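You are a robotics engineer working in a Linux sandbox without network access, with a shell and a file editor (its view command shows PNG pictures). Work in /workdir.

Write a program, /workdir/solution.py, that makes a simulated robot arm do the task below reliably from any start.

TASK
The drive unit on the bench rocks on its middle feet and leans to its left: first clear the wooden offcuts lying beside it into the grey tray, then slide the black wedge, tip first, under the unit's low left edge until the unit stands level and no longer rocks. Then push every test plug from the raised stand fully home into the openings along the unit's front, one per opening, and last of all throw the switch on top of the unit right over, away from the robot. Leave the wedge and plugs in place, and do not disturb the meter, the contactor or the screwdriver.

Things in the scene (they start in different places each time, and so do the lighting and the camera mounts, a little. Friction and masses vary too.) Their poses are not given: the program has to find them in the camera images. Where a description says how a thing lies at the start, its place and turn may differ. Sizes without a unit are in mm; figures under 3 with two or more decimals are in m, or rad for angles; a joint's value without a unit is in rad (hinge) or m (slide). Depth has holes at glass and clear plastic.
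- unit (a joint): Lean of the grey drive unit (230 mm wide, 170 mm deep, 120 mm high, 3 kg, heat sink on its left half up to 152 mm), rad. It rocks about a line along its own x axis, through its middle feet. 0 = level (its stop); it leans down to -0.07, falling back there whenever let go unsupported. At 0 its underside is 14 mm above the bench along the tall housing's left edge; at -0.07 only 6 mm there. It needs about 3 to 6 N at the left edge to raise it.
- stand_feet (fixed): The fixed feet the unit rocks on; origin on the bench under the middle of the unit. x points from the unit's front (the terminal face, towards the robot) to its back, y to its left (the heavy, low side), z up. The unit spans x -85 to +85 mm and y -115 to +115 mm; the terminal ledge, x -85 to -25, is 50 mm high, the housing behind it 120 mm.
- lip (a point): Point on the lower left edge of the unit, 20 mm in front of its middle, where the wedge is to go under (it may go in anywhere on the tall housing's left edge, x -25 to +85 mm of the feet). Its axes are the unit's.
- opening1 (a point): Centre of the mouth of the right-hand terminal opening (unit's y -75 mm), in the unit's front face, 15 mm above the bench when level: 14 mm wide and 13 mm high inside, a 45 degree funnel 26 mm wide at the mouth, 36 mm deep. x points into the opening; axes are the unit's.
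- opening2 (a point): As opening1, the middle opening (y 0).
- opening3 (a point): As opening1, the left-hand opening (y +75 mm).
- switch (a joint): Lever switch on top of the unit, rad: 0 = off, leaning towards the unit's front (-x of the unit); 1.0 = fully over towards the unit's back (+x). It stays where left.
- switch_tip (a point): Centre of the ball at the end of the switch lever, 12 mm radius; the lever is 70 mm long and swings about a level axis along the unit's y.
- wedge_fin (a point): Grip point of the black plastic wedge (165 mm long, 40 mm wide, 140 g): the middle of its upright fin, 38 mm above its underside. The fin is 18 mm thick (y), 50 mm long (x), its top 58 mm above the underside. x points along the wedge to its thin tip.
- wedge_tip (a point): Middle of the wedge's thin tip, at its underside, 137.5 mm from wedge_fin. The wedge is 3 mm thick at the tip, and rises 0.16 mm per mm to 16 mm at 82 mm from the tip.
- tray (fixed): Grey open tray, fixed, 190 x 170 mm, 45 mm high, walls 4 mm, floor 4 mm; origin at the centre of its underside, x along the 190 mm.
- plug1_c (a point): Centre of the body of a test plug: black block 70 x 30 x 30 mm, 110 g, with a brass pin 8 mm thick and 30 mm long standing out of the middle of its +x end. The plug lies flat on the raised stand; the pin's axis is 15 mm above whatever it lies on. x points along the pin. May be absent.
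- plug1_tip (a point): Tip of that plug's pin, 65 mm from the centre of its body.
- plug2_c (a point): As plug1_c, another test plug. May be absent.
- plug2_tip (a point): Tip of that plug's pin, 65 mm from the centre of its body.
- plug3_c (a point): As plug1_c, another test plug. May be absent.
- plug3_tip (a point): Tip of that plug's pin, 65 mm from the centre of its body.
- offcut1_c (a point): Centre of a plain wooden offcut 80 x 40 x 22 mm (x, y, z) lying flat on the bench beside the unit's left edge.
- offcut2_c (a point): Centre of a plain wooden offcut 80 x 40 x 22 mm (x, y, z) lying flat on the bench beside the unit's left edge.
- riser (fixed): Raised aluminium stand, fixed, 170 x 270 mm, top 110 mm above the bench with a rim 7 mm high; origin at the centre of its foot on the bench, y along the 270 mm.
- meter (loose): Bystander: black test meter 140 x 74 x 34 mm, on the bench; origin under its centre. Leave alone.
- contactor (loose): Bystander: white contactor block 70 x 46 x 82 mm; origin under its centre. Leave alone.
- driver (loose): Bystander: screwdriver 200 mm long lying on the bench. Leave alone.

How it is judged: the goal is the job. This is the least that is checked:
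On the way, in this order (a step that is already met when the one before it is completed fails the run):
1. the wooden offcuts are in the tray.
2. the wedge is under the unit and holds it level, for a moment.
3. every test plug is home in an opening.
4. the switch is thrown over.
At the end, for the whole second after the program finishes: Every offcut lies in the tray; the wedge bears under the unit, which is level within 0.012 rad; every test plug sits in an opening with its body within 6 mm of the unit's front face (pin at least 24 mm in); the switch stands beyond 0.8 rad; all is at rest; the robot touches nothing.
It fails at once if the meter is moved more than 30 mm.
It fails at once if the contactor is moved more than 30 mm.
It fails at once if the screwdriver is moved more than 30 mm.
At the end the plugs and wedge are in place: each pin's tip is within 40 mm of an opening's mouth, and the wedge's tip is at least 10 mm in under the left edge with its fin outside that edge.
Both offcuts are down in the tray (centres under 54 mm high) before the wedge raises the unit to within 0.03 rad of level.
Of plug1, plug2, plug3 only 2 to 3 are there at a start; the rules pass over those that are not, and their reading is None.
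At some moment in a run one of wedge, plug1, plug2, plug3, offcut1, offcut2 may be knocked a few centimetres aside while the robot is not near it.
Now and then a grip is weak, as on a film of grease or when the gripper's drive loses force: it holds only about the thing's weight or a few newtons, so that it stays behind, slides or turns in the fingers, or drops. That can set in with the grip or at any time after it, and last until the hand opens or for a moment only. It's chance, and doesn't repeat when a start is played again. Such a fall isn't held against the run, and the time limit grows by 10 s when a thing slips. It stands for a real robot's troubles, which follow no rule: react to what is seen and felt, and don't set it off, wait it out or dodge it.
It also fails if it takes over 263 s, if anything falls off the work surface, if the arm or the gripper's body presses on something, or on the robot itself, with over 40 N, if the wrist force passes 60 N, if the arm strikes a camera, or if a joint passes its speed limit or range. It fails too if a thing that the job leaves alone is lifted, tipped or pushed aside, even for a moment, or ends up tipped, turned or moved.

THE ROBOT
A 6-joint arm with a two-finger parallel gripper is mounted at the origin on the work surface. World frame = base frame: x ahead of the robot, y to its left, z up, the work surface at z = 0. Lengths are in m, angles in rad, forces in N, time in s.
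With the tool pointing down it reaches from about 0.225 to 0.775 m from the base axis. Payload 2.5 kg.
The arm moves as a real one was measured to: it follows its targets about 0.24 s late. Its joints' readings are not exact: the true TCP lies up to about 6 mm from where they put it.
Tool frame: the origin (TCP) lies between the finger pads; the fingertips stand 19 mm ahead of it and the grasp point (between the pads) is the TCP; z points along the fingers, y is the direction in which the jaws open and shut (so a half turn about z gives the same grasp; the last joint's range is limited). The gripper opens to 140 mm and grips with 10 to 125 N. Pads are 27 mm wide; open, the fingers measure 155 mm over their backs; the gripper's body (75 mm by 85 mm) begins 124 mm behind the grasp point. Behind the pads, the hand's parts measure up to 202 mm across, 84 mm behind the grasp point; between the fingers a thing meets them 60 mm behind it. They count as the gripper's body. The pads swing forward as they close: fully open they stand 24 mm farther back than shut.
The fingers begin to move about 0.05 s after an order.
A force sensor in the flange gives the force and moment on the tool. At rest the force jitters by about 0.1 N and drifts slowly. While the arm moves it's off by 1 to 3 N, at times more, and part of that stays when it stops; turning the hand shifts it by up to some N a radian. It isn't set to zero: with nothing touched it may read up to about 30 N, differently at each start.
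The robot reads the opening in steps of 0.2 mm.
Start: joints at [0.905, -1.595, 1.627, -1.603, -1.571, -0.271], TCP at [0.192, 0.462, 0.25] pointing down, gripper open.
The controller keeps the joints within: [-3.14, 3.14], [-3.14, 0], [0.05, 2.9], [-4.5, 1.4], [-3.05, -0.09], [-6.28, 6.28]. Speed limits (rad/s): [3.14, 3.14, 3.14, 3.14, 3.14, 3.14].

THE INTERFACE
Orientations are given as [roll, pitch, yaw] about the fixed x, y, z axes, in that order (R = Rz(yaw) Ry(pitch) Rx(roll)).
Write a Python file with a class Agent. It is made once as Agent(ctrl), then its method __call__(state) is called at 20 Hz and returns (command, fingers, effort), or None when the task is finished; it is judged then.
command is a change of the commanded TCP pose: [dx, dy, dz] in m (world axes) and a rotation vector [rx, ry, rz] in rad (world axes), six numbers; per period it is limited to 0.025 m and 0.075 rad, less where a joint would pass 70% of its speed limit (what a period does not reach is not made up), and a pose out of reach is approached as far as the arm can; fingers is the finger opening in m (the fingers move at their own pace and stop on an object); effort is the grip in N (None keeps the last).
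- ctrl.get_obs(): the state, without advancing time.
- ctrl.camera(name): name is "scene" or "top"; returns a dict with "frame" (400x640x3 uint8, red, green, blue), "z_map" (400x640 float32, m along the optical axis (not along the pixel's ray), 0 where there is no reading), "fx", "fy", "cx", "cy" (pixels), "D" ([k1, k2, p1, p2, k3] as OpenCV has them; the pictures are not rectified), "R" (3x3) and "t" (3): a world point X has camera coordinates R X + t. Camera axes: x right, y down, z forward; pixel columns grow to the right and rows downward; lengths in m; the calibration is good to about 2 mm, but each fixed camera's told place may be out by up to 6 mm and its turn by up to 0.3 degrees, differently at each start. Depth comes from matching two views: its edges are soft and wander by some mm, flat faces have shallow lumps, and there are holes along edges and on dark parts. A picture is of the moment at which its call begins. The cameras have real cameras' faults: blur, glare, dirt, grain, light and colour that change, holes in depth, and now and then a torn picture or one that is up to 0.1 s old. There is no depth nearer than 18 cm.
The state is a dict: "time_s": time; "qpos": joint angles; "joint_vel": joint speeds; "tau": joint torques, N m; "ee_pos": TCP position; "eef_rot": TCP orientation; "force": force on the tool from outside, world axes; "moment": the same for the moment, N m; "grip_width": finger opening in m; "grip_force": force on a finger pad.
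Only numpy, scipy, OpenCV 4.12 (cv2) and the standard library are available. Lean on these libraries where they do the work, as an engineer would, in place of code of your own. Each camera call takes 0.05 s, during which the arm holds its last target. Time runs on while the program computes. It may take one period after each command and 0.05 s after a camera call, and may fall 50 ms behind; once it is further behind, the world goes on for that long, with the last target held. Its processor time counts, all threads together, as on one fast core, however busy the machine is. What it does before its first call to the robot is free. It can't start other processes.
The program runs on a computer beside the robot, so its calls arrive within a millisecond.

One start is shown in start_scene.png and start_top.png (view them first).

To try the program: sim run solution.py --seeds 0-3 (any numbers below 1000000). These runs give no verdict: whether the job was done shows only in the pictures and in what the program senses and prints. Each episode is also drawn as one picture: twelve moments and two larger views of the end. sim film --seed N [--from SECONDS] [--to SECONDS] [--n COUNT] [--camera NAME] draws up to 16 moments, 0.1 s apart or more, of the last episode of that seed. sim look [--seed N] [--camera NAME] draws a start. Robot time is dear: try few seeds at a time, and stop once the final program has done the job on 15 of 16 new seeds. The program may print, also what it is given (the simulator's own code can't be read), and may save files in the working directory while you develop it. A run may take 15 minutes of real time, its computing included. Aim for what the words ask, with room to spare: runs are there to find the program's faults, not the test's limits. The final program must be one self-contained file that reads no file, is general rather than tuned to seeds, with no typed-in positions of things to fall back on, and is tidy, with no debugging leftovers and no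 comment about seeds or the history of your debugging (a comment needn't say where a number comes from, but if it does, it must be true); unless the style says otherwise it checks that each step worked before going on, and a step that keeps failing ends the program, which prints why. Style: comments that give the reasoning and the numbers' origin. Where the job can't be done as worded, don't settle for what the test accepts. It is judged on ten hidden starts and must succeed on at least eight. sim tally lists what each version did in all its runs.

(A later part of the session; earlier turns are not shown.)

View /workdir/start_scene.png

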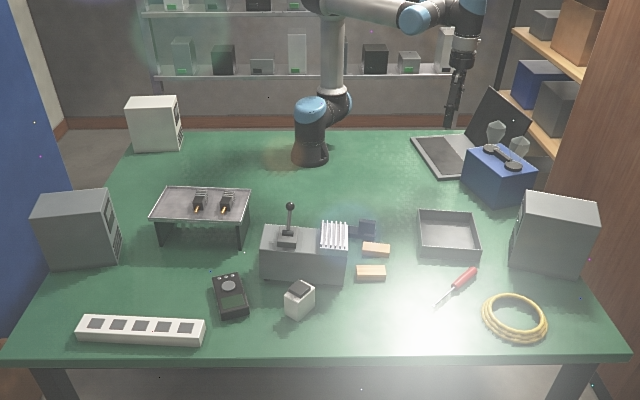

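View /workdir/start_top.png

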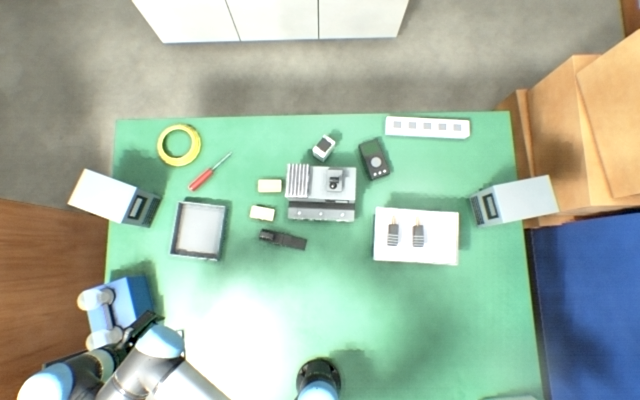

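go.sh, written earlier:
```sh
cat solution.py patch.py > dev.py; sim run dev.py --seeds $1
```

```bash
cd /workdir && cat solution.py | head -520
```

```bash
cd /workdir && sed -n '521,$p' solution.py | head -c 29000
```

```bash
cd /workdir && cat t9.py; cat f.awk; cat go.sh; cat ends.py; ls data | head -40; sim tally
```

```text
"""Level the drive unit with the wedge, plug it up and throw its switch.

Every step is look - act - look again: the top camera's depth is matched against box
models of the things, one move is made, and the next look decides whether it worked.
After a slip, a drop or a knock the thing is simply found again where it now lies.
Lengths are in m, angles in rad, forces in N.
"""
from collections import Counter
from dataclasses import dataclass, replace
from itertools import product

import cv2
import numpy as np
from scipy.optimize import least_squares
from scipy.spatial.transform import Rotation
from scipy.special import expit

cv2.setNumThreads(1)


def boxes(*rows):
    """A shape: upright boxes (x from, x to, y from, y to, top), given in mm."""
    return np.array(rows, float) / 1000


def walls(half_x, half_y, half_thick, top):
    x, y, t = half_x, half_y, half_thick
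    return boxes((-x - t, -x + t, -y, y, top), (x - t, x + t, -y, y, top),
                 (-x, x, -y - t, -y + t, top), (-x, x, y - t, y + t, top))


# Sizes are the task's, except the outlines of the heat sink, the switch's base and the
# screwdriver's handle and shaft, which were read off the depth pictures.
UNIT = boxes((-85, 85, -115, 115, 50), (-25, 85, -115, 115, 120),
             (-25, 85, 45, 115, 147), (5, 75, -72, -18, 138))
LEDGE = boxes((-85, -25, -115, 115, 50))
STAND = boxes((-85, 85, -135, 135, 110))
STAND_RIM = walls(83, 133, 2, 117)
TRAY = walls(93, 83, 2, 45)
TRAY_BLURRED = walls(93, 83, 7, 28)       # the thin walls as they show in the height map
DRIVER = boxes((-50, 50, -12, 12, 24), (50, 150, -3, 3, 15))
OFFCUT = boxes((-40, 40, -20, 20, 22))
OFFCUT_ON_EDGE = boxes((-40, 40, -11, 11, 40))
PLUG = boxes((-35, 35, -15, 15, 30), (35, 65, -4, 4, 19))
WEDGE = boxes((-25, 25, -9, 9, 58), (-27.5, 69, -20, 20, 16),     # the ramp as three steps
              (69, 103, -20, 20, 11), (103, 137.5, -20, 20, 6))

UNIT_FRONT, UNIT_LEFT = -0.085, 0.115
OPENINGS = (0.075, 0.0, -0.075)           # farthest from the stand first
START_LEAN = -0.07
UNDERSIDE = 0.014                         # when level; the unit rocks at about this height
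STAND_TOP, TRAY_FLOOR = 0.110, 0.004
PLUG_HALF, PLUG_TIP = 0.035, 0.065
WEDGE_TIP = 0.1375
LEVEL_DEPTH = (UNDERSIDE - 0.003) / 0.16  # how far in the wedge is that thick
LEVER, BALL = 0.070, 0.012
SWITCH_PIVOT_X = 0.040                    # the middle of the switch's base
SWITCH_SWING = 0.5                        # half the lever's travel, either side of upright

# Plan-view height map: covers what the arm can reach in front of its base.
CELL = 0.004
MAP_ORIGIN, MAP_SIZE = np.array([0.16, -0.68]), (180, 340)
CELLS = MAP_ORIGIN + CELL * np.moveaxis(np.indices(MAP_SIZE), 0, -1)

PERIOD = 0.05
TRAVEL_Z = 0.26       # the fingertips clear the switch's ball, the highest thing, by 18 mm
PARK_X = 0.28         # from here the arm hides none of the work from the top camera
FINGERTIP = 0.019
FINGER = 0.0075       # thickness of a fingertip: (155 - 140) / 2
RELEASE = 0.014       # how much the fingers open to let go
# A light grip doubles as a force limit: on a hard stop the thing slides in the fingers.
GRIP = 16.0
PUSH_GRIP = 32.0      # the pads were seen to hold about as much as they grip with
# The arm measured 55 N/mm against the bench and needs about 0.1 s to stop, so a bare
# finger may meet something rigid no faster than this.
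CREEP = 0.006
STOP_FORCE = 17.0     # well above the drag of wedge or plug, and less than the grip holds
SENSOR_ARM = 0.30     # flange sensor to a held plug: measured moment over side force
# Lifts off the bench while sliding; undoing the grip's preload takes about 0.5 mm of each.
WEDGE_LIFT = 0.0007   # its 3 mm tip must pass under the 6 mm edge
PLUG_LIFT = 0.0025    # the pin has 2.5 mm of headroom; lower, it catches in the middle opening
TRIES = 6


class Failure(Exception):
    """The job cannot be carried on; the message says why."""


class Retry(Exception):
    """This move went wrong; let go, look again and plan afresh."""


def unit_vector(yaw):
    return np.array([np.cos(yaw), np.sin(yaw)])


def wrap(angle, period=2 * np.pi):
    return (angle + period / 2) % period - period / 2


def turns(first, last, step):
    return np.radians(np.arange(first, last, step))


@dataclass(eq=False)
class Thing:
    """A shape at a place; z is the height of what it lies on."""
    shape: np.ndarray
    xy: np.ndarray
    yaw: float
    z: float = 0.0
    lean: float = 0.0

    @property
    def top(self):
        return self.z + self.shape[:, 4].max()

    @property
    def axes(self):
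        return np.array([unit_vector(self.yaw), unit_vector(self.yaw + np.pi / 2)])

    def local(self, xy):
        return (xy - self.xy) @ self.axes.T

    def world(self, x, y=0.0):
        return self.xy + np.array([x, y]) @ self.axes

    def turned(self, angle):
        return replace(self, yaw=self.yaw + angle)

    def box_gaps(self, xy):
        """Plan distance of points from each box (last axis); negative inside."""
        p, s = self.local(xy), self.shape
        x, y = p[..., :1], p[..., 1:]
        return np.maximum(np.maximum(s[:, 0] - x, x - s[:, 1]), np.maximum(s[:, 2] - y, y - s[:, 3]))

    def gap(self, xy):
        return self.box_gaps(xy).min(-1)

    def cover(self, xy):
        """How far each box (last axis) covers points, with edges as soft as the depth's."""
        edges = expit((self.local(xy)[..., None, [0, 0, 1, 1]] - self.shape[:, :4]) / 0.002)
        return (edges[..., 0] - edges[..., 1]) * (edges[..., 2] - edges[..., 3])

    def outline(self):
        """Points (x, y, top) every 5 mm or less around each box, overhang of a lean included."""
        points = []
        for x0, x1, y0, y1, top in self.shape:
            y1 -= min(self.lean, 0) * top
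            corners = np.array([(x0, y0), (x1, y0), (x1, y1), (x0, y1), (x0, y0)])
            for a, b in zip(corners, corners[1:]):
                side = np.linspace(a, b, int(np.linalg.norm(b - a) / 0.005) + 2)
                points.append(np.c_[self.xy + side @ self.axes, np.full(len(side), self.z + top)])
        return np.vstack(points)


# ---------------------------------------------------------------------------- seeing

class Camera:
    """A fixed depth camera whose told pose is corrected so that the bench is z = 0."""

    def __init__(self, ctrl, name):
        self.ctrl, self.name = ctrl, name
        shot = ctrl.camera(name)
        rows, cols = shot["z_map"].shape
        matrix = np.array([[shot["fx"], 0, shot["cx"]], [0, shot["fy"], shot["cy"]], [0, 0, 1]])
        pixels = np.dstack(np.meshgrid(np.arange(cols), np.arange(rows))).astype(float)
        flat = cv2.undistortPoints(pixels.reshape(-1, 1, 2), matrix, np.asarray(shot["D"]))
        self.rays = np.dstack([flat.reshape(rows, cols, 2), np.ones((rows, cols))]) @ shot["R"]
        self.centre = -shot["R"].T @ shot["t"]
        self.level(self.points(3))

    def level(self, points):
        """The bench's plane gives away the mount's error in tilt and height."""
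        x, y, z = np.moveaxis(points, -1, 0)
        p = points[(x > 0.1) & (x < 0.9) & (abs(y) < 0.55) & (abs(z) < 0.025)][::3]
        design = np.c_[p[:, :2] - self.centre[:2], np.ones(len(p))]
        keep = np.ones(len(p), bool)
        for band in (0.010, 0.006, 0.004, 0.004):
            plane = np.linalg.lstsq(design[keep], p[keep, 2], rcond=None)[0]
            keep = abs(design @ plane - p[:, 2]) < band
        self.rays = self.rays @ Rotation.from_rotvec([-plane[1], plane[0], 0]).as_matrix().T
        self.centre[2] -= plane[2]

    def points(self, frames):
        """World point of each pixel (NaN in holes); the median drops grain and torn frames."""
        depth = np.sort([self.ctrl.camera(self.name)["z_map"] for _ in range(frames)], axis=0)
        valid = (depth > 0).sum(0)
        middle = [np.minimum(frames - valid + k // 2, frames - 1) for k in (valid - 1, valid)]
        depth = np.take_along_axis(depth, np.array(middle), 0).mean(0)
        return self.centre + self.rays * np.where(valid > 0, depth, np.nan)[..., None]


def cell_of(xy):
    index = np.rint((xy - MAP_ORIGIN) / CELL).astype(int)
    return tuple(np.clip(index, 0, np.array(MAP_SIZE) - 1).T)


def grow(image, cells):
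    return cv2.dilate(image, cv2.getStructuringElement(cv2.MORPH_ELLIPSE, (2 * cells + 1,) * 2))


class View:
    """One look from the top camera, with the parked arm cut out."""

    def __init__(self, camera):
        self.eye = camera.centre
        self.image = points = camera.points(5)
        # The parked hand is higher than 0.22 and nearer than 0.36, where nothing else is.
        arm = grow(np.uint8((points[..., 2] > 0.22) & (points[..., 0] < 0.36)), 4) > 0
        inside = (points[..., :2] > CELLS[0, 0]) & (points[..., :2] < CELLS[-1, -1])
        self.points = points[inside.all(-1) & ~arm]
        height = np.full(MAP_SIZE, -1.0, np.float32)
        np.maximum.at(height, cell_of(self.points[:, :2]), self.points[:, 2])
        self.height = np.maximum(np.where(height < -0.5, grow(height, 1), height), 0)

    def shadow(self, thing, ground=0.0):
        """Cells at height ground that the thing covers or hides, its soft edge included."""
        mask = np.zeros(MAP_SIZE, np.uint8)
        for x0, x1, y0, y1, top in thing.shape:
            foot = thing.xy + np.array(list(product((x0, x1), (y0, y1)))) @ thing.axes
            head = foot - thing.lean * top * thing.axes[1] - self.eye[:2]
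            head = self.eye[:2] + head * (self.eye[2] - ground) / (self.eye[2] - thing.z - top)
            corners = np.transpose(cell_of(np.vstack([foot, head]))[::-1]).astype(np.int32)
            cv2.fillConvexPoly(mask, cv2.convexHull(np.ascontiguousarray(corners)), 1)
        return grow(mask, 2) > 0

    def fit(self, things, p):
        """Fit the poses of like things together to the pixels p; returns (misfit, Things).

        The shape is cut into layers and each pixel's ray is followed through them, so
        that side faces and hidden ground do not pull the fit aside.
        """
        first = things[0]
        tops = first.shape[:, 4]
        levels = np.unique(np.r_[tops, np.arange(0, tops.max() - 0.005, max(0.012, tops.max() / 5))])
        mids, steps = (levels[1:] + levels[:-1])[::-1] / 2, np.diff(levels)[::-1]
        slope = (p[:, :2] - self.eye[:2]) / (p[:, 2:] - self.eye[2])
        cuts = self.eye[:2] + slope * (first.z + mids - self.eye[2])[:, None, None]
        cuts += first.lean * (mids[:, None, None] - UNDERSIDE) * first.axes[1]
        present = (tops > mids[:, None])[:, None, :]

        def posed(v):
            moves = v[1:].reshape(-1, 3)
            return [replace(t, xy=t.xy + m[:2], yaw=t.yaw + m[2]) for t, m in zip(things, moves)]

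        def misfit(v):
            cover = sum((t.cover(cuts) * present).max(-1) for t in posed(v))
            cover = np.maximum.accumulate(np.minimum(cover, 1))
            tilt = first.lean * first.local(p[:, :2])[:, 1] * cover[-1]
            return first.z + v[0] + steps @ cover + tilt - p[:, 2]

        scale = [0.004] + [0.004, 0.004, 0.06] * len(things)       # ground height, then each pose
        best = least_squares(misfit, np.zeros(len(scale)), x_scale=scale, loss="soft_l1",
                             f_scale=0.004, max_nfev=12, xtol=1e-3, ftol=1e-3)
        return float(np.mean(abs(best.fun))), posed(best.x)

    def refine(self, thing, usable=None):
        """Fit one thing to the pixels around it; returns (misfit, Thing)."""
        span = abs(thing.shape[:, :4]).max() * 1.5 + 0.02
        p = self.points[(abs(self.points[:, :2] - thing.xy) < span).all(1)]
        # The same pixels serve both ways round, so that the two misfits can be compared.
        near = np.minimum(thing.gap(p[:, :2]), thing.turned(np.pi).gap(p[:, :2])) < 0.014
        p = p[near & (p[:, 2] < thing.top + 0.015)]
        if usable is not None:
            p = p[usable[cell_of(p[:, :2])]]
        if len(p) < 30:
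            return np.inf, thing
        misfit, (thing,) = self.fit([thing], p)
        return misfit, thing

    def untangle(self, guess, count, blob, usable):
        """Fit count touching things to a blob of cells, which one by one are easily misread.

        Besides the one-by-one guess, they are tried lying side by side at every turn.
        """
        first = guess[0]
        p = self.points[(usable & (grow(np.uint8(blob), 9) > 0))[cell_of(self.points[:, :2])]]
        offsets = 2 * first.shape[0, 3] * (np.arange(count) - (count - 1) / 2)
        starts = [guess] if len(guess) == count else []
        for yaw in turns(0, 360 if first.shape is PLUG else 180, 30):
            middle = replace(first, xy=CELLS[blob].mean(0), yaw=yaw)
            starts.append([replace(middle, xy=middle.world(0, y)) for y in offsets])
        return min((self.fit(start, p) for start in starts), key=lambda fit: fit[0])[1]

    def refine_pointed(self, thing, usable):
        """As refine, for a thing whose thin end may point either way."""
        return min((self.refine(thing.turned(a), usable) for a in (0, np.pi)), key=lambda f: f[0])


def search(height, known, shape, yaws, allowed):
    """Slide a shape's origin over the allowed cells of a height map; returns (misfit, Thing).

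    The misfit is the squared error over the shape and a rim around it, as a share of the
    shape's own squared height: 0 is a perfect match, 1 is bare bench.
    """
    if not allowed.any():
        return np.inf, None
    half = int(np.hypot(abs(shape[:, :2]).max(), abs(shape[:, 2:4]).max()) / CELL) + 4
    patch = CELL * (np.moveaxis(np.indices((2 * half + 1,) * 2), 0, -1) - half)
    crop = tuple(slice(max(i.min() - half, 0), i.max() + half + 1) for i in np.nonzero(allowed))
    # Square roots keep a thing's low parts from being outweighed by its tall ones.
    image = np.sqrt(np.clip(height[crop] - 0.003, 0, 1.5 * shape[:, 4].max())) * known[crop]

    def slide(over, kernel):
        return cv2.filter2D(np.float32(over), -1, np.float32(kernel), borderType=cv2.BORDER_CONSTANT)

    best = np.inf, None
    for yaw in yaws:
        thing = Thing(shape, np.zeros(2), yaw)
        model = np.sqrt(np.maximum((thing.cover(patch) * shape[:, 4]).max(-1) - 0.003, 0))
        # A hidden cell costs 0.3 of what a bare one does.
        error = 1 + (slide(image ** 2, thing.gap(patch) < 0.010) - 2 * slide(image, model)
                     - 0.7 * slide(~known[crop], model ** 2)) / (model ** 2).sum()
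        error[~allowed[crop]] = np.inf
        cell = np.unravel_index(error.argmin(), error.shape)
        if error[cell] < best[0]:
            best = error[cell], Thing(shape, CELLS[crop][cell], yaw)
    return best


class Bench:
    """What lies where, in the top camera's version of the world frame."""

    def __init__(self, ctrl):
        self.top, self.scene = Camera(ctrl, "top"), Camera(ctrl, "scene")
        view = View(self.top)
        everywhere = np.ones(MAP_SIZE, bool)

        def fixture(name, shape, yaws, allowed, worst):
            misfit, thing = search(view.height, everywhere, shape, yaws, allowed)
            if misfit > worst:
                raise Retry(f"cannot find the {name}")
            return thing

        tall = view.height > 0.09
        unit = fixture("unit", UNIT, turns(-42, 43, 6), tall, 0.25)
        self.unit = view.refine(replace(unit, lean=START_LEAN))[1]
        self.leaning_images, self.refitted = [], False
        self.stand = view.refine(fixture("stand", STAND, turns(-90, 90, 9), tall, 0.25))[1]
        tray = fixture("tray", TRAY_BLURRED, turns(-90, 90, 5), view.height < 0.015, 0.7)
        self.tray = view.refine(replace(tray, shape=TRAY))[1]

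        self.on_stand = self.stand.gap(CELLS) < 0.004
        self.in_tray = (abs(self.tray.local(CELLS)) < (0.093, 0.083)).all(-1)
        self.ground = STAND_TOP * self.on_stand + TRAY_FLOOR * self.in_tray
        self.fixed_known = ~(view.shadow(self.tray) | view.shadow(self.stand) & ~self.on_stand)
        self.driver = self.find_driver(view)
        self.fixed_known &= ~view.shadow(self.driver)

        # Offcuts start beside the left edge. Whatever the first look leaves unexplained is
        # clutter, and is never taken for a work piece afterwards.
        self.clutter = np.zeros(MAP_SIZE, bool)
        self.offcut_zone = (abs(self.unit.local(CELLS) - (0, UNIT_LEFT + 0.09)) < (0.17, 0.11)).all(-1)
        self.plug_zone, self.plug_count, self.cleared = self.on_stand, 2, False
        self.update(view)
        if self.missing():
            raise Retry(f"cannot find {self.missing()}")
        self.clutter = (grow(np.uint8(self.unexplained), 1) > 0) & ~self.on_stand
        self.offcut_zone = ~self.on_stand

    def find_driver(self, view):
        """Its shaft hardly shows in depth, so it is kept clear of by a model of it."""
        known = self.fixed_known & ~view.shadow(self.unit)
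        allowed = known & (abs(view.height - 0.024) < 0.008)
        fits = []
        for _ in range(3):
            thing = search(view.height, known, DRIVER[:1], turns(0, 180, 15), allowed)[1]
            if thing is not None:
                allowed = allowed & (thing.gap(CELLS) > 0.03)
                fits.append(view.refine_pointed(replace(thing, shape=DRIVER), known))
        if not fits:
            raise Retry("cannot find the screwdriver")
        return min(fits, key=lambda fit: fit[0])[1]

    def offcuts_cleared(self):
        """From here on a block outside the tray is a plug, wherever it may have dropped."""
        self.offcut_zone, self.plug_zone, self.cleared = self.in_tray, ~self.in_tray, True

    def unit_levelled(self):
        """Fit the unit once more, before plugs crowd it: upright, its fit is less biased."""
        if not self.refitted:
            self.unit, self.refitted = self.view.refine(self.unit)[1], True

    def find(self, shapes, yaws, zone, count, known):
        """Find up to count work pieces, best match first, and strike them out of known."""
        view, rise, unclaimed = self.view, self.view.height - self.ground, known.copy()
        zone = zone & ~self.clutter
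        found = []
        while len(found) < count:
            misfit, thing = min((search(rise, known, s, yaws, zone & known & (rise > 0.7 * s[0, 4]))
                                 for s in shapes), key=lambda fit: fit[0])
            if misfit > 0.5:
                break
            # It may lie on another thing rather than on the ground.
            ground = self.ground[cell_of(thing.xy)]
            core = known & (thing.box_gaps(CELLS)[..., 0] < -0.004)
            raised = np.median(view.height[core]) - thing.top if core.any() else ground
            thing.z = raised if raised > ground + 0.008 else ground
            refine = view.refine_pointed if thing.shape is PLUG else view.refine
            found.append(refine(thing, known & (abs(self.ground - ground) < 0.01))[1])
            known &= ~view.shadow(found[-1], ground)

        # A blob with the area of several pieces is pieces that a knock has pushed together.
        _, length, _, width, top = shapes[0][0] * (2, 2, 2, 2, 1)
        labels = cv2.connectedComponents(np.uint8(zone & unclaimed & (rise > 0.6 * top)))[1]
        for label in {labels[cell_of(t.xy)] for t in found} - {0}:
            blob = labels == label
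            group = [t for t in found if blob[cell_of(t.xy)]]
            rest = [t for t in found if t not in group]
            pieces = min(round(blob.sum() * CELL ** 2 / (length + CELL) / (width + CELL)), count - len(rest))
            if pieces > 1:
                ground = self.ground[cell_of(group[0].xy)]
                usable = unclaimed & (abs(self.ground - ground) < 0.01)
                for thing in rest:
                    usable &= thing.gap(CELLS) > 0.008
                found = rest + view.untangle(group, pieces, blob, usable)
        known[:] = unclaimed
        for thing in found:
            known &= ~view.shadow(thing, self.ground[cell_of(thing.xy)])
        return found

    def update(self, view=None):
        self.view = view = view or View(self.top)
        self.pictures = (self.top, view.image), (self.scene, self.scene.points(1))
        under_unit = view.shadow(self.unit)
        known = self.fixed_known & ~under_unit
        self.wedges = self.find([WEDGE], turns(0, 360, 10), ~self.on_stand, 1, known)
        self.offcuts = self.find([OFFCUT, OFFCUT_ON_EDGE], turns(0, 180, 15), self.offcut_zone, 2, known)
        self.plugs = self.find([PLUG], turns(0, 360, 18), self.plug_zone,
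                               self.plug_count if self.cleared else 3, known)
        # In the stand's shadow only what is taller than a plug on it is surely something else.
        towering = (view.height > STAND_TOP + 0.045) & ~self.on_stand & ~under_unit
        self.unexplained = known & (view.height - self.ground > 0.014) | towering
        if not self.cleared:
            self.plug_count = max(self.plug_count, len(self.plugs))
            self.leaning_images.append(view.image)

    def missing(self):
        # A cleared offcut that is knocked against the tray's wall may be hidden, and that is fine.
        for name, things, count in (("the wedge", self.wedges, 1),
                                    ("an offcut", self.offcuts, 0 if self.cleared else 2),
                                    ("a plug", self.plugs, self.plug_count)):
            if len(things) < count:
                return name
        return None

    def measure_lean(self):
        """How the unit's flat tops have tilted since the looks at it leaning.

        Comparing pixel with pixel cancels the depth's lumps; repeated looks agree within
        about 0.002 rad.
        """
        before = np.mean(self.leaning_images, 0)
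        x, y = np.moveaxis(self.unit.local(before[..., :2]), -1, 0)
        ledge = abs(x + 0.060) < 0.012
        roof = (abs(x - 0.030) < 0.040) & ((y > 0.068) | (abs(y - 0.015) < 0.014) | (y < -0.085))
        rise = self.view.image[..., 2] - before[..., 2]
        flat = (ledge | roof) & (abs(y) < 0.098) & (abs(rise) < 0.02)
        self.unit.lean = START_LEAN + np.polyfit(y[flat], rise[flat], 1)[0]
        return self.unit.lean

    def switch(self):
        """The switch's angle and its ball's centre (x, y in the unit's frame, z)."""
        p = self.view.points
        p = p[(p[:, 2] > 0.175) & (p[:, 2] < 0.25)]
        p = p[self.unit.gap(p[:, :2]) < 0.01]
        if len(p) < 5:
            raise Retry("cannot see the switch")
        cap = p[p[:, 2] > np.sort(p[:, 2])[-3] - BALL]
        x, y = self.unit.local(cap[:, :2].mean(0))
        angle = SWITCH_SWING + np.arcsin(np.clip((x - SWITCH_PIVOT_X) / LEVER, -1, 1))
        # The pixels of a ball's cap lie on average 2/3 of its radius above its centre.
        return angle, np.array([x, y, cap[:, 2].mean() - 2 / 3 * BALL])

    def disturbed(self):
        """Has a work piece left its place since the last look?

        The arm in front of a thing only makes the depth nearer, so pixels that now lie
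        farther off mean that the thing has gone.
        """
        for camera, before in self.pictures:
            sunk = before[..., 2] - camera.points(1)[..., 2] > 0.012
            area = (before[..., 2] > 0.015) & (before[..., 2] < 0.15) & (before[..., 0] > MAP_ORIGIN[0])
            p, sunk = before[area], sunk[area]
            for thing in self.wedges + self.offcuts + self.plugs:
                own = (abs(p[:, 2] - thing.top) < 0.007) & (thing.gap(p[:, :2]) < 0.004)
                if sunk[own].sum() > max(12, 0.18 * own.sum()):
                    return True
        return False

    def obstacles(self, *ignored):
        """Points (x, y, top) of everything that stands on the bench."""
        things = [self.unit, self.stand, replace(self.stand, shape=STAND_RIM), self.tray, self.driver]
        things += self.wedges + self.offcuts + self.plugs
        clutter = np.c_[CELLS[self.unexplained], self.view.height[self.unexplained]]
        return np.vstack([t.outline() for t in things if t not in ignored] + [clutter])


# -------------------------------------------------------------------------- planning

def hand_shape(opening):
    """The hand as boxes like a shape's, but ending in each box's underside above the TCP.

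    Pads, finger stubs, links, knuckles, body and wrist: from the task's figures and from
    pictures of the hand at several openings.
    """
    half = opening / 2
    rows = [(0.014, half + FINGER, -FINGERTIP), (0.014, half + 0.016, 0.015),
            (0.020, half + 0.032, 0.042), (0.020, 0.066, 0.095),
            (0.040, 0.045, 0.124), (0.060, 0.060, 0.200)]
    return np.array([(-x, x, -y, y, z) for x, y, z in rows])


def as_load(thing):
    """A thing's boxes in the form of hand_shape's."""
    return replace(thing, shape=thing.shape * (1, 1, 1, 1, 0))


def nearby(points, xy, radius=0.2):
```

```text
    return points[(abs(points[:, :2] - xy) < radius).all(1)]


def clearance(body, points):
    """Sideways room between a hand or a load and the obstacles that reach up to it."""
    points = nearby(points, body.xy)
    reach = points[:, 2:] > body.z + body.shape[:, 4] - 0.003
    return np.min(body.box_gaps(points[:, :2]), where=reach, initial=0.1)


def lift_needed(body, points, margin):
    """How much higher a hand or a load must be to top the obstacles within margin of it."""
    points = nearby(points, body.xy)
    close = body.box_gaps(points[:, :2]) < margin
    return np.max(points[:, 2:] - body.z - body.shape[:, 4], where=close, initial=-1.0)


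@dataclass
class Grasp:
    """How the hand sits on a thing: shifted along and across it, turned, at a height above its base."""
    along: float
    across: float
    turn: float
    height: float
    width: float
    opening: float

    def hand(self, thing, opening=None):
        return Thing(hand_shape(opening or self.opening), thing.world(self.along, self.across),
                     thing.yaw + self.turn, thing.z + self.height)

    @property
    def release(self):
        return self.width + RELEASE

    @property
    def sideways(self):
        return abs(wrap(self.turn, np.pi)) < 0.1


def plan_grasp(thing, points, failed, sideways_only=False):
    """The grasp with most room for error, inside and outside the fingers: (merit, Grasp).

    A block that lies against a neighbour is taken by its ends, on the side away from it.
    Hand poses that have failed before are marked down, so that a retry differs.
    """
    _, length, _, width, _ = 2 * thing.shape[0]
    # Heights of the fingertips above the thing's base. They exceed the arm's error; on a
    # plug they top the stand's rim as well, and from the end also the pin (19 mm).
    if thing.shape is WEDGE:
        shifts, side_tips, end_tips = (0.0, -0.008), 0.023, None
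    elif thing.shape is PLUG:
        shifts, side_tips, end_tips = (0.0, -0.01, 0.01, -0.02), 0.0105, 0.022
    else:
        shifts, side_tips, end_tips = (0.0, -0.01, 0.01, -0.02, 0.02), 0.008, 0.008
    options = [(along, 0.0, 0.0, FINGERTIP + side_tips, width) for along in shifts]
    if end_tips and not sideways_only:
        # The pads stand 24 mm back when open to 140, and about as the square of that between.
        height = FINGERTIP + end_tips - 0.024 * (length / 0.14) ** 2
        options += [(0.0, across, np.pi / 2, height, length) for across in (0.0, -0.011, 0.011)]
    plans = []
    for option, slack in product(options, (0.016, 0.012, 0.009, 0.006)):
        grasp = Grasp(*option, option[-1] + 2 * slack)
        hand = grasp.hand(thing)
        repeats = sum(np.linalg.norm(hand.xy - old.xy) < 0.006 and abs(wrap(hand.yaw - old.yaw, np.pi)) < 0.3
                      for old in failed)
        drawback = 0.2 * (abs(grasp.along) + abs(grasp.across)) + 0.002 * grasp.turn + 0.006 * repeats
        plans.append((min(slack, clearance(hand, points)) - drawback, grasp))
    return max(plans, key=lambda plan: plan[0])


def plan_tray_place(bench, offcut, grasp):
    """A place towards one end of the tray, which leaves the other end to the next offcut."""
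    tray, points = bench.tray, bench.obstacles(offcut)

    def merit(place):
        room = min(clearance(as_load(place), points), clearance(grasp.hand(place, grasp.release), points))
        x, y = abs(tray.local(place.xy))
        return min(room, 0.016) + 0.15 * min(x, 0.035) - 0.02 * y - 0.001 * abs(place.yaw - offcut.yaw)

    yaws = offcut.yaw + wrap(tray.yaw + np.array([0, np.pi / 2]) - offcut.yaw, np.pi)
    grid = product((-0.05, -0.035, 0, 0.035, 0.05), (-0.04, -0.02, 0, 0.02, 0.04), yaws)
    place = max((Thing(offcut.shape, tray.world(x, y), yaw, TRAY_FLOOR) for x, y, yaw in grid), key=merit)
    # With no room on the floor it is let go just above what is in the way.
    place.z += max(0, lift_needed(as_load(place), points, 0.005),
                   lift_needed(grasp.hand(place, grasp.release), points, 0.005))
    return place


def plan_carry(bench, thing, goal, grasp):
    """The lowest way to carry a thing, so that a drop does no harm: the poses to pass through.

    The ways tried are the straight one and those round a corner square to the unit.
    """
    unit, points = bench.unit, bench.obstacles(thing)
    keep_off = np.vstack([unit.outline(), bench.driver.outline()])
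    (x0, y0), (x1, y1) = unit.local(thing.xy), unit.local(goal.xy)
    goal = replace(goal, yaw=thing.yaw + wrap(goal.yaw - thing.yaw))
    corners = [(x0, y1), (x1, y0), (x0, y1 + 0.04), (min(x0, x1) - 0.06, (y0 + y1) / 2),
               unit.local(goal.world(-0.06))]
    routes = [[thing, goal]]
    routes += [[thing, replace(thing, xy=unit.world(*c), yaw=yaw), goal]
               for c, yaw in product(corners, (thing.yaw, goal.yaw))]
    plans = []
    for route in routes:
        z, length, risky = max(thing.z, goal.z), 0.0, False
        for a, b in zip(route, route[1:]):
            leg = np.linalg.norm(b.xy - a.xy) + 0.1 * abs(b.yaw - a.yaw)
            length += leg + 0.1
            for s in np.linspace(0, 1, int(leg / 0.02) + 2):
                pose = Thing(thing.shape, a.xy + s * (b.xy - a.xy), a.yaw + s * (b.yaw - a.yaw))
                z = max(z, lift_needed(as_load(pose), points, 0.011),
                        lift_needed(grasp.hand(pose, grasp.width), points, 0.011))
                risky = risky or lift_needed(as_load(pose), keep_off, 0.005) > 0
        plans.append((z + 0.1 * length + 0.1 * risky, z + 0.015, route))
    _, z, route = min(plans, key=lambda plan: plan[0])
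    return [replace(pose, z=z) for pose in route]


@dataclass
class Lane:
    """The wedge's way in: its tip crosses the left edge squarely at the unit's x = entry.

    Where the screwdriver or the tray leaves no room behind it, the wedge starts askew and
    swings square about its tip as that goes from swing_from to 45 mm in.
    """
    unit: Thing
    entry: float
    skew: float
    swing_from: float

    @property
    def start(self):
        # 24 mm clears the leaning heat sink; askew, one corner of the tip leads.
        return -0.024 - 0.028 * abs(np.sin(self.skew))

    def pose(self, depth):
        yaw = self.unit.yaw - np.pi / 2 + np.interp(depth, (self.swing_from, 0.045), (self.skew, 0))
        tip = self.unit.world(self.entry, UNIT_LEFT - depth)
        return Thing(WEDGE, tip - WEDGE_TIP * unit_vector(yaw), yaw)


def plan_lane(bench, wedge, grasp):
    points = bench.obstacles(wedge)
    # The wedge passes under the tall housing, but the ledge is in its way like anything else.
    low = np.vstack([bench.obstacles(wedge, bench.unit), replace(bench.unit, shape=LEDGE).outline()])

    def room(lane):
        poses = [lane.pose(depth) for depth in np.linspace(lane.start, 0.05, 12)]
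        hands = [grasp.hand(poses[0], grasp.release)] + [grasp.hand(p, grasp.width) for p in poses]
        return min([clearance(as_load(p), low) for p in poses] + [clearance(h, points) for h in hands])

    # 22 mm of room is plenty, so the squarest lane that has it is taken; failing that, the roomiest.
    best = -np.inf, None
    skews = sorted(turns(-30, 71, 10), key=abs)
    for skew, entry, swing_from in product(skews, (0.025, 0.012, 0.038, 0.05), (0.010, -0.015)):
        lane = Lane(bench.unit, entry, skew, swing_from)
        best = max(best, (room(lane) - 0.005 * abs(skew), lane), key=lambda plan: plan[0])
        if best[0] > 0.022:
            break
    if room(best[1]) < 0.006:
        raise Failure("no room to slide the wedge in without touching something")
    return best[1]


# ---------------------------------------------------------------------------- moving

class Arm:
    """Moves of the downward-pointing hand, as generators that yield one command a period."""

    def __init__(self, state):
        self.state = state
        self.fingers, self.effort = state["grip_width"], GRIP
        self.yaw = state["eef_rot"][2]
        self.resync()

    def resync(self):
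        """Commands are increments and can be clipped; at rest the reading is the target."""
        self.target = np.array(self.state["ee_pos"])
        self.rotation = Rotation.from_euler("xyz", self.state["eef_rot"])

    def step(self, target, yaw=None):
        self.yaw = self.yaw if yaw is None else yaw
        rotation = Rotation.from_euler("xyz", (np.pi, 0, self.yaw))
        shift = target - self.target
        shift *= min(1, 0.024 / max(np.linalg.norm(shift), 1e-9))
        turn = (rotation * self.rotation.inv()).as_rotvec()
        self.target, self.rotation = self.target + shift, rotation
        yield np.r_[shift, turn], self.fingers, self.effort

    def wait(self, seconds):
        for _ in range(round(seconds / PERIOD)):
            yield from self.step(self.target)

    def settle(self):
        """Wait in free air until the arm has caught up with its target."""
        for _ in range(18):
            if np.linalg.norm(self.state["ee_pos"] - self.target) < 0.0005:
                return
            yield from self.step(self.target)
        self.resync()

    def wrench(self):
        return np.array([self.state["force"], self.state["moment"]])

    def tare(self):
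        samples = []
        for _ in range(4):
            yield from self.step(self.target)
            samples.append(self.wrench())
        return np.mean(samples, 0)

    def recoil(self, direction, distance):
        """Pull the target back behind the lagging arm, which stops it soonest."""
        goal = self.state["ee_pos"] - distance * direction
        while np.linalg.norm(goal - self.target) > 1e-6:
            yield from self.step(goal)

    def move(self, goal, yaw=None, speed=0.28, limit=18.0, steady=False, check=None):
        """A straight move; False if it was cut short by a force above limit.

        The default limit is well above the sensor's error in motion. Top speed and turn
        rate keep the joints under the 70% at which commands are clipped.
        """
        start, yaw0, zero = self.target, self.yaw, np.array(self.state["force"])
        way = np.asarray(goal) - start
        turn = 0.0 if yaw is None else yaw - yaw0
        length = np.linalg.norm(way)
        if steady:
            progress = np.linspace(0, 1, int(length / speed / PERIOD) + 2)[1:]
        else:
            # Speed ramps up and down at 1 m/s^2; a turn counts as 0.25 m a radian.
            size = max(length, 0.25 * abs(turn), 1e-4)
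            ramp = min(speed, np.sqrt(size))
            count = int((size / ramp + ramp) / PERIOD) + 1
            t = (np.arange(count) + 0.5) * PERIOD
            pace = np.minimum(np.minimum(t, t[::-1]), ramp)
            progress = np.cumsum(pace) / pace.sum()
        for s in progress:
            yield from self.step(start + s * way, yaw0 + s * turn)
            if np.linalg.norm(self.state["force"] - zero) > limit:
                yield from self.recoil(way / max(length, 1e-9), 0.004)
                return False
            if check:
                check()
        return True

    def must_move(self, goal, yaw=None, **options):
        if not (yield from self.move(goal, yaw, **options)):
            raise Retry("the hand met something on its way")

    def at_height(self, z):
        return np.r_[self.target[:2], z]

    def ease_up(self, lift):
        """Closing fingers press a thing on its support; take that load off before guarding a move."""
        yield from self.step(self.target + (0, 0, lift))
        yield from self.wait(0.2)

    def grip(self):
        """Shut the fingers and wait until they stand still."""
        self.fingers = 0.0
        yield from self.wait(0.15)
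        for _ in range(20):
            width = self.state["grip_width"]
            yield from self.wait(0.1)
            if abs(self.state["grip_width"] - width) < 0.0005:
                return

    def release(self):
        """Open by RELEASE, gently at first: fingers that spring open kick the thing askew."""
        width = self.state["grip_width"]
        for extra in (-0.001, 0.0, 0.0005, 0.001, 0.0015, 0.002, 0.003, 0.005, 0.009, RELEASE):
            self.fingers = max(width + extra, 0.001)
            yield from self.wait(PERIOD)
        yield from self.wait(0.1)


# --------------------------------------------------------------------------- the job

class Agent:
    def __init__(self, ctrl):
        self.ctrl = ctrl
        self.arm = self.bench = None
        self.tries = Counter()
        # Arm readings minus camera coordinates, learnt from where things land. The
        # camera's and the arm's errors are each up to 6 mm.
        self.offset, self.offset_variance = np.zeros(2), np.eye(2) * 0.005 ** 2
        self.failed_grasps = []
        self.landed = None
        self.aimed = False
        self.wedge_stopped = self.switch_stopped = False
        self.plug_stops = Counter()
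        self.script = self.run()

    def __call__(self, state):
        if self.arm is None:
            self.arm = Arm(state)
        self.arm.state = state
        return next(self.script, None)

    def report(self, text):
        print(f"{self.arm.state['time_s']:6.1f} s  {text}")

    def report_stop(self, felt, short):
        self.report(f"stop felt {1000 * short:.1f} mm before its expected place" if felt else "no stop felt")

    def run(self):
        try:
            yield from self.park()
            while True:
                try:
                    self.look()
                    step = self.next_step()
                    if step is None:
                        self.report("done: offcuts in the tray, unit level, plugs home, switch over")
                        return
                    yield from step
                except Retry as trouble:
                    self.report(f"trying again: {trouble}")
                    self.count(str(trouble))
                    yield from self.let_go()
                yield from self.park()
        except Failure as reason:
            self.report(f"giving up: {reason}")
            yield from self.let_go()
            yield from self.park()

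    def look(self):
        if self.bench is None:
            self.bench = Bench(self.ctrl)
        else:
            self.bench.update()
            self.learn_offset()

    def count(self, what):
        self.tries[what] += 1
        if self.tries[what] > TRIES:
            raise Failure(f"'{what}' came up {TRIES + 1} times")

    def begin(self, what):
        self.count(what)
        self.report(what)

    def next_step(self):
        """The first step, in the task's order, that the last look shows is still to do."""
        bench = self.bench
        if bench.missing():
            return self.look_around(bench.missing())
        outside = [o for o in bench.offcuts if not self.lies_in_tray(o)]
        if outside:
            return self.clear_offcut(outside)
        bench.offcuts_cleared()
        if not self.wedge_holds():
            return self.draw_wedge_out() if self.wedge_astray() else self.set_wedge()
        bench.unit_levelled()
        slots = {y: self.plug_at(y) for y in OPENINGS}
        for y, plug in slots.items():
            if plug is not None and not self.is_home(plug, y):
                return self.push_plug(plug, y)
        spare = [p for p in bench.plugs if p not in slots.values()]
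        if spare:
            return self.fetch_plug(spare, [y for y in OPENINGS if slots[y] is None])
        # The lever blurs into the ball, so that on its stop the angle reads only about 0.87.
        angle, ball = bench.switch()
        self.report(f"switch at {angle:.2f} rad")
        return None if self.switch_stopped and angle > 0.7 else self.throw_switch(ball)

    # ---- what counts as done

    def lies_in_tray(self, offcut):
        """Flat on the floor with its centre inside, or wholly inside and on the other offcut."""
        flat = offcut.z <= TRAY_FLOOR
        points = offcut.xy if flat else offcut.outline()[:, :2]
        return offcut.z < 0.032 and (abs(self.bench.tray.local(points)) < (0.093, 0.083)).all()

    def wedge_place(self):
        """Where the wedge's tip is along the left edge, how far in, and the wedge's skew."""
        unit, wedge = self.bench.unit, self.bench.wedges[0]
        x, y = unit.local(wedge.world(WEDGE_TIP))
        return x, UNIT_LEFT - y, wrap(wedge.yaw - unit.yaw + np.pi / 2)

    def wedge_holds(self):
        """Within the 0.012 rad allowed by some margin; by more if the unit's stop was not felt."""
        if not self.wedge_engaged():
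            return False
        lean = self.bench.measure_lean()
        depth = self.wedge_place()[1]
        self.report(f"wedge {1000 * depth:.0f} mm in, lean {lean:.3f} rad")
        return depth > 0.6 * LEVEL_DEPTH and lean > (-0.009 if self.wedge_stopped else -0.003)

    def wedge_engaged(self):
        entry, depth, skew = self.wedge_place()
        return -0.01 < depth < 0.11 and -0.03 < entry < 0.09 and abs(skew) < 1

    def wedge_astray(self):
        """Knocked under the unit at a place or an angle from which pushing on would not serve."""
        _, depth, skew = self.wedge_place()
        under = self.bench.unit.gap(self.bench.wedges[0].world(WEDGE_TIP)) < 0
        return under and (not self.wedge_engaged() or depth > 0.03 and abs(skew) > 0.5)

    def plug_at(self, y):
        """The plug that lies in, or lined up before, the opening at y."""
        unit = self.bench.unit
        for plug in self.bench.plugs:
            x, side = unit.local(plug.world(PLUG_TIP))
            if (abs(side - y) < 0.02 and -0.07 < x - UNIT_FRONT < 0.045 and plug.z < 0.01
                    and abs(wrap(plug.yaw - unit.yaw)) < 0.4):
                return plug
        return None

    def plug_gap(self, plug):
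        return UNIT_FRONT - self.bench.unit.local(plug.world(PLUG_HALF))[0]

    def is_home(self, plug, y):
        """The stop must have been felt; the camera, good to 2 or 3 mm, confirms which stop it was."""
        gap = self.plug_gap(plug)
        if gap > 0.010:
            self.plug_stops[y] = 0
        self.report(f"plug at y {1000 * y:.0f}: {1000 * gap:.1f} mm from the face")
        return self.plug_stops[y] >= (1 if gap < 0.005 else 2)

    # ---- shared moves

    def tcp(self, hand):
        return np.r_[hand.xy + self.offset, hand.z]

    def facing(self, yaw):
        """Of a grasp's two equal hand turns, the one nearer the middle of the last joint's range."""
        return wrap(yaw - 0.5, np.pi) + 0.5

    def park(self, y=None):
        arm = self.arm
        yield from arm.move(arm.at_height(TRAVEL_Z), limit=30)
        y = np.clip(arm.target[1], -0.2, 0.2) if y is None else y
        yield from arm.move((PARK_X, y, TRAVEL_Z), limit=30)
        yield from arm.settle()

    def let_go(self):
        if self.arm.fingers == 0:
            yield from self.arm.release()

    def look_around(self, name):
        self.begin(f"look for {name}")
        yield from self.park(-0.2 if self.arm.target[1] > 0 else 0.2)

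    def learn_offset(self):
        """The jaws centre a thing, so where it landed shows the offset across them (Kalman step)."""
        if self.landed is None:
            return
        left, self.landed = self.landed, None
        across = left.axes[1]
        for thing in self.bench.offcuts + self.bench.plugs:
            miss = left.xy - self.offset - thing.xy
            # A thing that is farther off or turned has been knocked, and tells nothing.
            if (thing.shape is left.shape and (abs(left.axes @ miss) < (0.025, 0.015)).all()
                    and abs(wrap(thing.yaw - left.yaw, np.pi)) < 0.1):
                # The offset changes by some 3 mm from place to place. An offcut is let fall
                # into the tray, far from the unit, and so counts for less than a plug.
                noise = 0.0015 if thing.shape is PLUG else 0.004
                variance = self.offset_variance + np.eye(2) * 0.003 ** 2
                gain = variance @ across / (across @ variance @ across + noise ** 2)
                self.offset = self.offset + gain * (across @ miss)
                self.offset_variance = variance - np.outer(gain, across @ variance)
                self.aimed = self.aimed or thing.shape is PLUG
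                self.report(f"hand-eye offset {np.round(1000 * self.offset, 1)} mm")

    def close_on(self, grasp):
        yield from self.arm.grip()
        if abs(self.arm.state["grip_width"] - grasp.width) > 0.006:
            raise Retry("the fingers did not close on the thing squarely")

    def take(self, thing, grasp):
        arm, hand = self.arm, grasp.hand(thing)
        arm.fingers, arm.effort = grasp.opening, GRIP
        xy = self.tcp(hand)[:2]
        touch = thing.top + FINGERTIP     # TCP height at which a misplaced finger would land
        yield from arm.must_move(np.r_[xy, TRAVEL_Z], self.facing(hand.yaw))
        yield from arm.must_move(np.r_[xy, touch + 0.045])
        yield from arm.settle()
        if self.bench.disturbed():
            raise Retry("something was moved")
        self.failed_grasps.append(hand)           # until the fingers have closed on it
        yield from arm.must_move(np.r_[xy, touch + 0.005], speed=0.12, limit=10)
        yield from arm.wait(0.15)
        # Creep past the heights at which a finger could meet the thing or a neighbour.
        creep_to = touch - 0.010 if thing.shape is WEDGE else hand.z
        yield from arm.must_move(np.r_[xy, creep_to], speed=CREEP, steady=True, limit=6)
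        yield from arm.must_move(np.r_[xy, hand.z], speed=0.04, limit=8)
        yield from arm.settle()
        yield from self.close_on(grasp)
        self.failed_grasps.pop()

    def hold_at(self, pose, grasp):
        """TCP and hand turn that put the held thing at pose."""
        hand = grasp.hand(pose)
        return self.tcp(hand), self.arm.yaw + wrap(hand.yaw - self.arm.yaw, np.pi)

    def carry(self, thing, goal, grasp):
        """Take a thing to goal and open the fingers 3 mm above it, so that it settles flat."""
        arm = self.arm
        route = plan_carry(self.bench, thing, goal, grasp)
        yield from self.take(thing, grasp)

        def still_held():
            if arm.state["grip_width"] < grasp.width - 0.008:
                raise Retry("the thing slipped out")

        yield from arm.ease_up(0.002)
        twist = arm.yaw - thing.yaw
        for pose in route:
            yield from arm.must_move(self.tcp(grasp.hand(pose)), pose.yaw + twist, speed=0.22, check=still_held)
        z = goal.z + grasp.height
        yield from arm.settle()
        if arm.target[2] > z + 0.02:
            yield from arm.must_move(arm.at_height(z + 0.02), speed=0.2, limit=10, check=still_held)
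        yield from arm.must_move(arm.at_height(z + 0.003), speed=0.03, limit=8, check=still_held)
        yield from arm.wait(0.15)
        yield from arm.release()

    def note_landing(self, shape, grasp):
        """Remember, in the arm's own readings, where the hand has just left a thing."""
        if grasp.sideways:
            self.landed = Thing(shape, self.arm.state["ee_pos"][:2], self.arm.yaw)

    def grip_again(self, grasp):
        yield from self.arm.must_move(self.arm.at_height(grasp.height), limit=8)
        yield from self.arm.settle()
        yield from self.close_on(grasp)

    def slide(self, pose_at, start, end, grasp, lift, steer):
        """Slide the held thing along pose_at(s), lift above the bench, to its stop near s = end.

        Lets go there and returns whether the stop was felt. With steer the hand follows
        side forces, read from the moment, which is far less noisy than the force.
        """
        arm = self.arm
        arm.effort = PUSH_GRIP
        shift = np.array([0.0, 0.0, lift])
        tcp, yaw = self.hold_at(pose_at(start), grasp)
        yield from arm.ease_up(lift)
        yield from arm.must_move(tcp + shift, yaw, speed=0.04, limit=25)
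        yield from arm.wait(0.25)
        zero = yield from arm.tare()
        ahead, side = (np.r_[axis, 0] for axis in pose_at(end).axes)
        s, nudges, stopped = start, 0, False
        for _ in range(round(18 / PERIOD)):
            force, moment = arm.wrench() - zero
            back, aside = -force @ ahead, steer * moment @ ahead / SENSOR_ARM
            reached = s - (arm.target - arm.state["ee_pos"]) @ ahead
            if back > 0.5 * STOP_FORCE and abs(aside) > 1.5 and nudges < 5:
                # Friction holds the pin on the funnel's slope: back off and step aside.
                nudges, s = nudges + 1, reached - 0.004
                shift += 0.002 * np.sign(aside) * side
                yield from arm.step(self.hold_at(pose_at(s), grasp)[0] + shift)
                yield from arm.wait(0.4)
                continue
            stopped = back > STOP_FORCE
            if (stopped or np.linalg.norm(force) > 35 or s > end + 0.010
                    or arm.state["grip_width"] < grasp.width - 0.008):
                break
            speed = np.interp(end - s, (0.008, 0.016), (CREEP, 0.016))
            if abs(aside) > 0.6:
                speed = CREEP
                shift += side * np.clip(1e-4 * aside, -2e-4, 2e-4)
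            s += PERIOD * speed * np.clip(1.3 - back / STOP_FORCE, 0.4, 1)
            shift[2] += np.clip(4e-6 * (force[2] - 3), 0, 1e-4)       # ease off the bench
            tcp, yaw = self.hold_at(pose_at(s), grasp)
            yield from arm.step(tcp + shift, yaw)
        self.report_stop(stopped, end - reached)
        # Ease off by less than the fingers have sprung, so that the thing is not drawn back.
        yield from arm.recoil(ahead, 0.0003)
        yield from arm.wait(0.15)
        yield from arm.release()
        return stopped

    # ---- the steps

    def easiest(self, things):
        plans = [(*plan_grasp(t, self.bench.obstacles(t), self.failed_grasps), t) for t in things]
        _, grasp, thing = max(plans, key=lambda plan: plan[0])
        return thing, grasp

    def clear_offcut(self, offcuts):
        self.begin("put an offcut in the tray")
        offcut, grasp = self.easiest(offcuts)
        place = plan_tray_place(self.bench, offcut, grasp)
        yield from self.carry(offcut, place, grasp)
        self.note_landing(offcut.shape, grasp)

    def set_wedge(self):
        self.begin("set the wedge")
        bench, self.wedge_stopped = self.bench, False
        wedge, grasp = self.easiest(bench.wedges)
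        entry, depth, skew = self.wedge_place()
        if not self.wedge_engaged():
            lane = plan_lane(bench, wedge, grasp)
            pose_at, depth = lane.pose, lane.start
            yield from self.carry(wedge, pose_at(depth), grasp)
            yield from self.grip_again(grasp)
        else:
            # Already under the edge: go on from there, squaring it first unless the unit pins it.
            if depth < 0.03:
                pose_at = Lane(bench.unit, np.clip(entry, 0.005, 0.06), skew, max(depth, 0.01)).pose
            else:
                def pose_at(s):
                    return replace(wedge, xy=wedge.world(s - depth))
            yield from self.take(wedge, grasp)
        self.wedge_stopped = yield from self.slide(pose_at, depth, LEVEL_DEPTH, grasp, WEDGE_LIFT, False)

    def draw_wedge_out(self):
        self.begin("draw the wedge out")
        bench = self.bench
        wedge, grasp = self.easiest(bench.wedges)
        points = bench.obstacles(wedge, bench.unit)
        out = wedge
        while bench.unit.gap(out.world(WEDGE_TIP)) < 0.03 and clearance(as_load(out), points) > 0.012:
            out = replace(out, xy=out.world(-0.004))
        yield from self.take(wedge, grasp)
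        yield from self.arm.ease_up(WEDGE_LIFT)
        yield from self.arm.must_move(self.arm.target + np.r_[out.xy - wedge.xy, 0], speed=0.03)
        yield from self.arm.settle()
        yield from self.arm.release()

    def plug_pose(self, y, gap):
        """A plug on the axis of the opening at y, its body gap away from the face."""
        unit = self.bench.unit
        return Thing(PLUG, unit.world(UNIT_FRONT - PLUG_HALF - gap, y), unit.yaw)

    def fetch_plug(self, plugs, openings):
        """Lay a plug before an opening. Until one has shown the hand-eye offset there, stop to look."""
        y = openings[0]
        self.begin(f"fetch a plug for the opening at y {1000 * y:.0f}")
        self.plug_stops[y] = 0
        # A dropped plug goes first: it may lie in the way of the others.
        plug, grasp = self.easiest([p for p in plugs if p.z < STAND_TOP / 2] or plugs)
        gap = 0.05 if grasp.sideways else 0.06        # the pin's tip 20 or 30 mm before the face
        points = self.bench.obstacles(plug)
        # Beside the stand the opened hand may need the plug set down a little to the left.
        goal = max((self.plug_pose(y + aside, gap) for aside in (0.0, 0.007, 0.014)),
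                   key=lambda pose: min(clearance(grasp.hand(pose, grasp.release), points), 0.018))
```

```text
from t3 import *
for i,f in enumerate(fs):
    b=Bench(C(f));b.offcuts=[];w=b.wedges[0];g=plan_grasp(w,b.obstacles(w))[1];o=[]
    for sh in(0,.02,.02):
        b.driver.xy=b.driver.xy-[0,sh];t=time.process_time()
        try:
            l=plan_lane(b,w,g);r=plan_carry(b,w,l.pose(l.start),g);P=[l.pose(d) for d in np.linspace(l.start,.05,30)]
            o.append('%.3f %3.0f %.3f drv %.3f hand %.3f z %.3f t %.1f'%(l.entry,np.degrees(l.skew),l.swing_from,min(clearance(as_load(p),b.driver.outline()) for p in P),min(clearance(g.hand(p,.018),b.obstacles(w)) for p in P),r[0].z,time.process_time()-t))
        except Failure: o.append('FAIL')
    if any('   0 ' not in x for x in o):print(i,' | '.join(o))
/mm in, lean/{w=$0;next} /offset/{next} /from the face/{p[$6]=$7;next} /put an off|set the wedge$|fetch a|push home|throw the|stop felt [-0-9]|printed/{next}
/done:|giving up/{print w; s="";for(k in p)s=s" "k p[k];print "    gaps" s;delete p} {print}
cat solution.py patch.py > dev.py; sim run dev.py --seeds $1
import sys,cv2,numpy as np
L=[]
for f in sys.argv[1:]:
    im=cv2.imread(f);a=np.hstack([im[820:1020,110:490],im[820:1020,700:1110]]);a=cv2.resize(a,None,fx=1.25,fy=1.25,interpolation=2);cv2.putText(a,f[-6:-4],(5,20),0,.7,(0,0,255),2);L.append(a)
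cv2.imwrite('pics/z.png',np.vstack([np.hstack(L[i:i+2]) for i in range(0,len(L),2)]))
G.pkl
cap_1799223620960.pkl
cap_1799223621094.pkl
cap_1799223640301.pkl
cap_1799223640304.pkl
cap_1799223640318.pkl
cap_1799223640355.pkl
cap_1799223646745.pkl
cap_1799223647142.pkl
cap_1799223647217.pkl
cap_1799223647446.pkl
cap_1799223991591.pkl
cap_1799223991622.pkl
cap_1799223991945.pkl
cap_1799223992022.pkl
cap_1799223997318.pkl
cap_1799223997457.pkl
cap_1799223997730.pkl
cap_1799223997738.pkl
cap_1799224003264.pkl
cap_1799224003378.pkl
cap_1799224003498.pkl
cap_1799224003664.pkl
cap_1799224008803.pkl
cap_1799224009020.pkl
cap_1799224009048.pkl
cap_1799224009422.pkl
cap_1799224014508.pkl
cap_1799224014845.pkl
cap_1799224014887.pkl
cap_1799224015362.pkl
cap_1799224020447.pkl
cap_1799224021276.pkl
cap_1799224021286.pkl
cap_1799224021376.pkl
log.pkl
version 1, cap.py: 10 runs, on seeds 0-9; peak wrist force 0 N, highest fall 0 mm, largest shift of a thing to be left alone 0 mm
version 2, exp1.py: 1 runs, on seeds 1; peak wrist force 61 N, highest fall 0 mm, largest shift of a thing to be left alone 0 mm
version 3, exp1.py: 1 runs, on seeds 1; peak wrist force 37 N, highest fall 0 mm, largest shift of a thing to be left alone 0 mm
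version 4, cap.py: 24 runs, on seeds 10-33; peak wrist force 0 N, highest fall 0 mm, largest shift of a thing to be left alone 0 mm
version 5, dev.py: 1 runs, on seeds 0; peak wrist force 19 N, highest fall 9 mm, largest shift of a thing to be left alone 0 mm
version 6, dev.py: 3 runs, on seeds 1-3; peak wrist force 27 N, highest fall 25 mm, largest shift of a thing to be left alone 0 mm
version 7, exp2.py: 1 runs, on seeds 3; peak wrist force 21 N, highest fall 1 mm, largest shift of a thing to be left alone 0 mm
version 8, dev.py: 4 runs, on seeds 2-5; peak wrist force 20 N, highest fall 24 mm, largest shift of a thing to be left alone 0 mm
version 9, dev_inj.py: 4 runs, on seeds 6-9; peak wrist force 36 N, highest fall 134 mm, largest shift of a thing to be left alone 0 mm
version 10, dev.py: 4 runs, on seeds 10-13; peak wrist force 30 N, highest fall 10 mm, largest shift of a thing to be left alone 0 mm
version 11, solution.py: 16 runs, on seeds 14-21,100-107; peak wrist force 27 N, highest fall 33 mm, largest shift of a thing to be left alone 0 mm
version 12, dev_cap.py: 3 runs, on seeds 102-103,107; peak wrist force 21 N, highest fall 22 mm, largest shift of a thing to be left alone 0 mm
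The program as it stands hasn't run.
```

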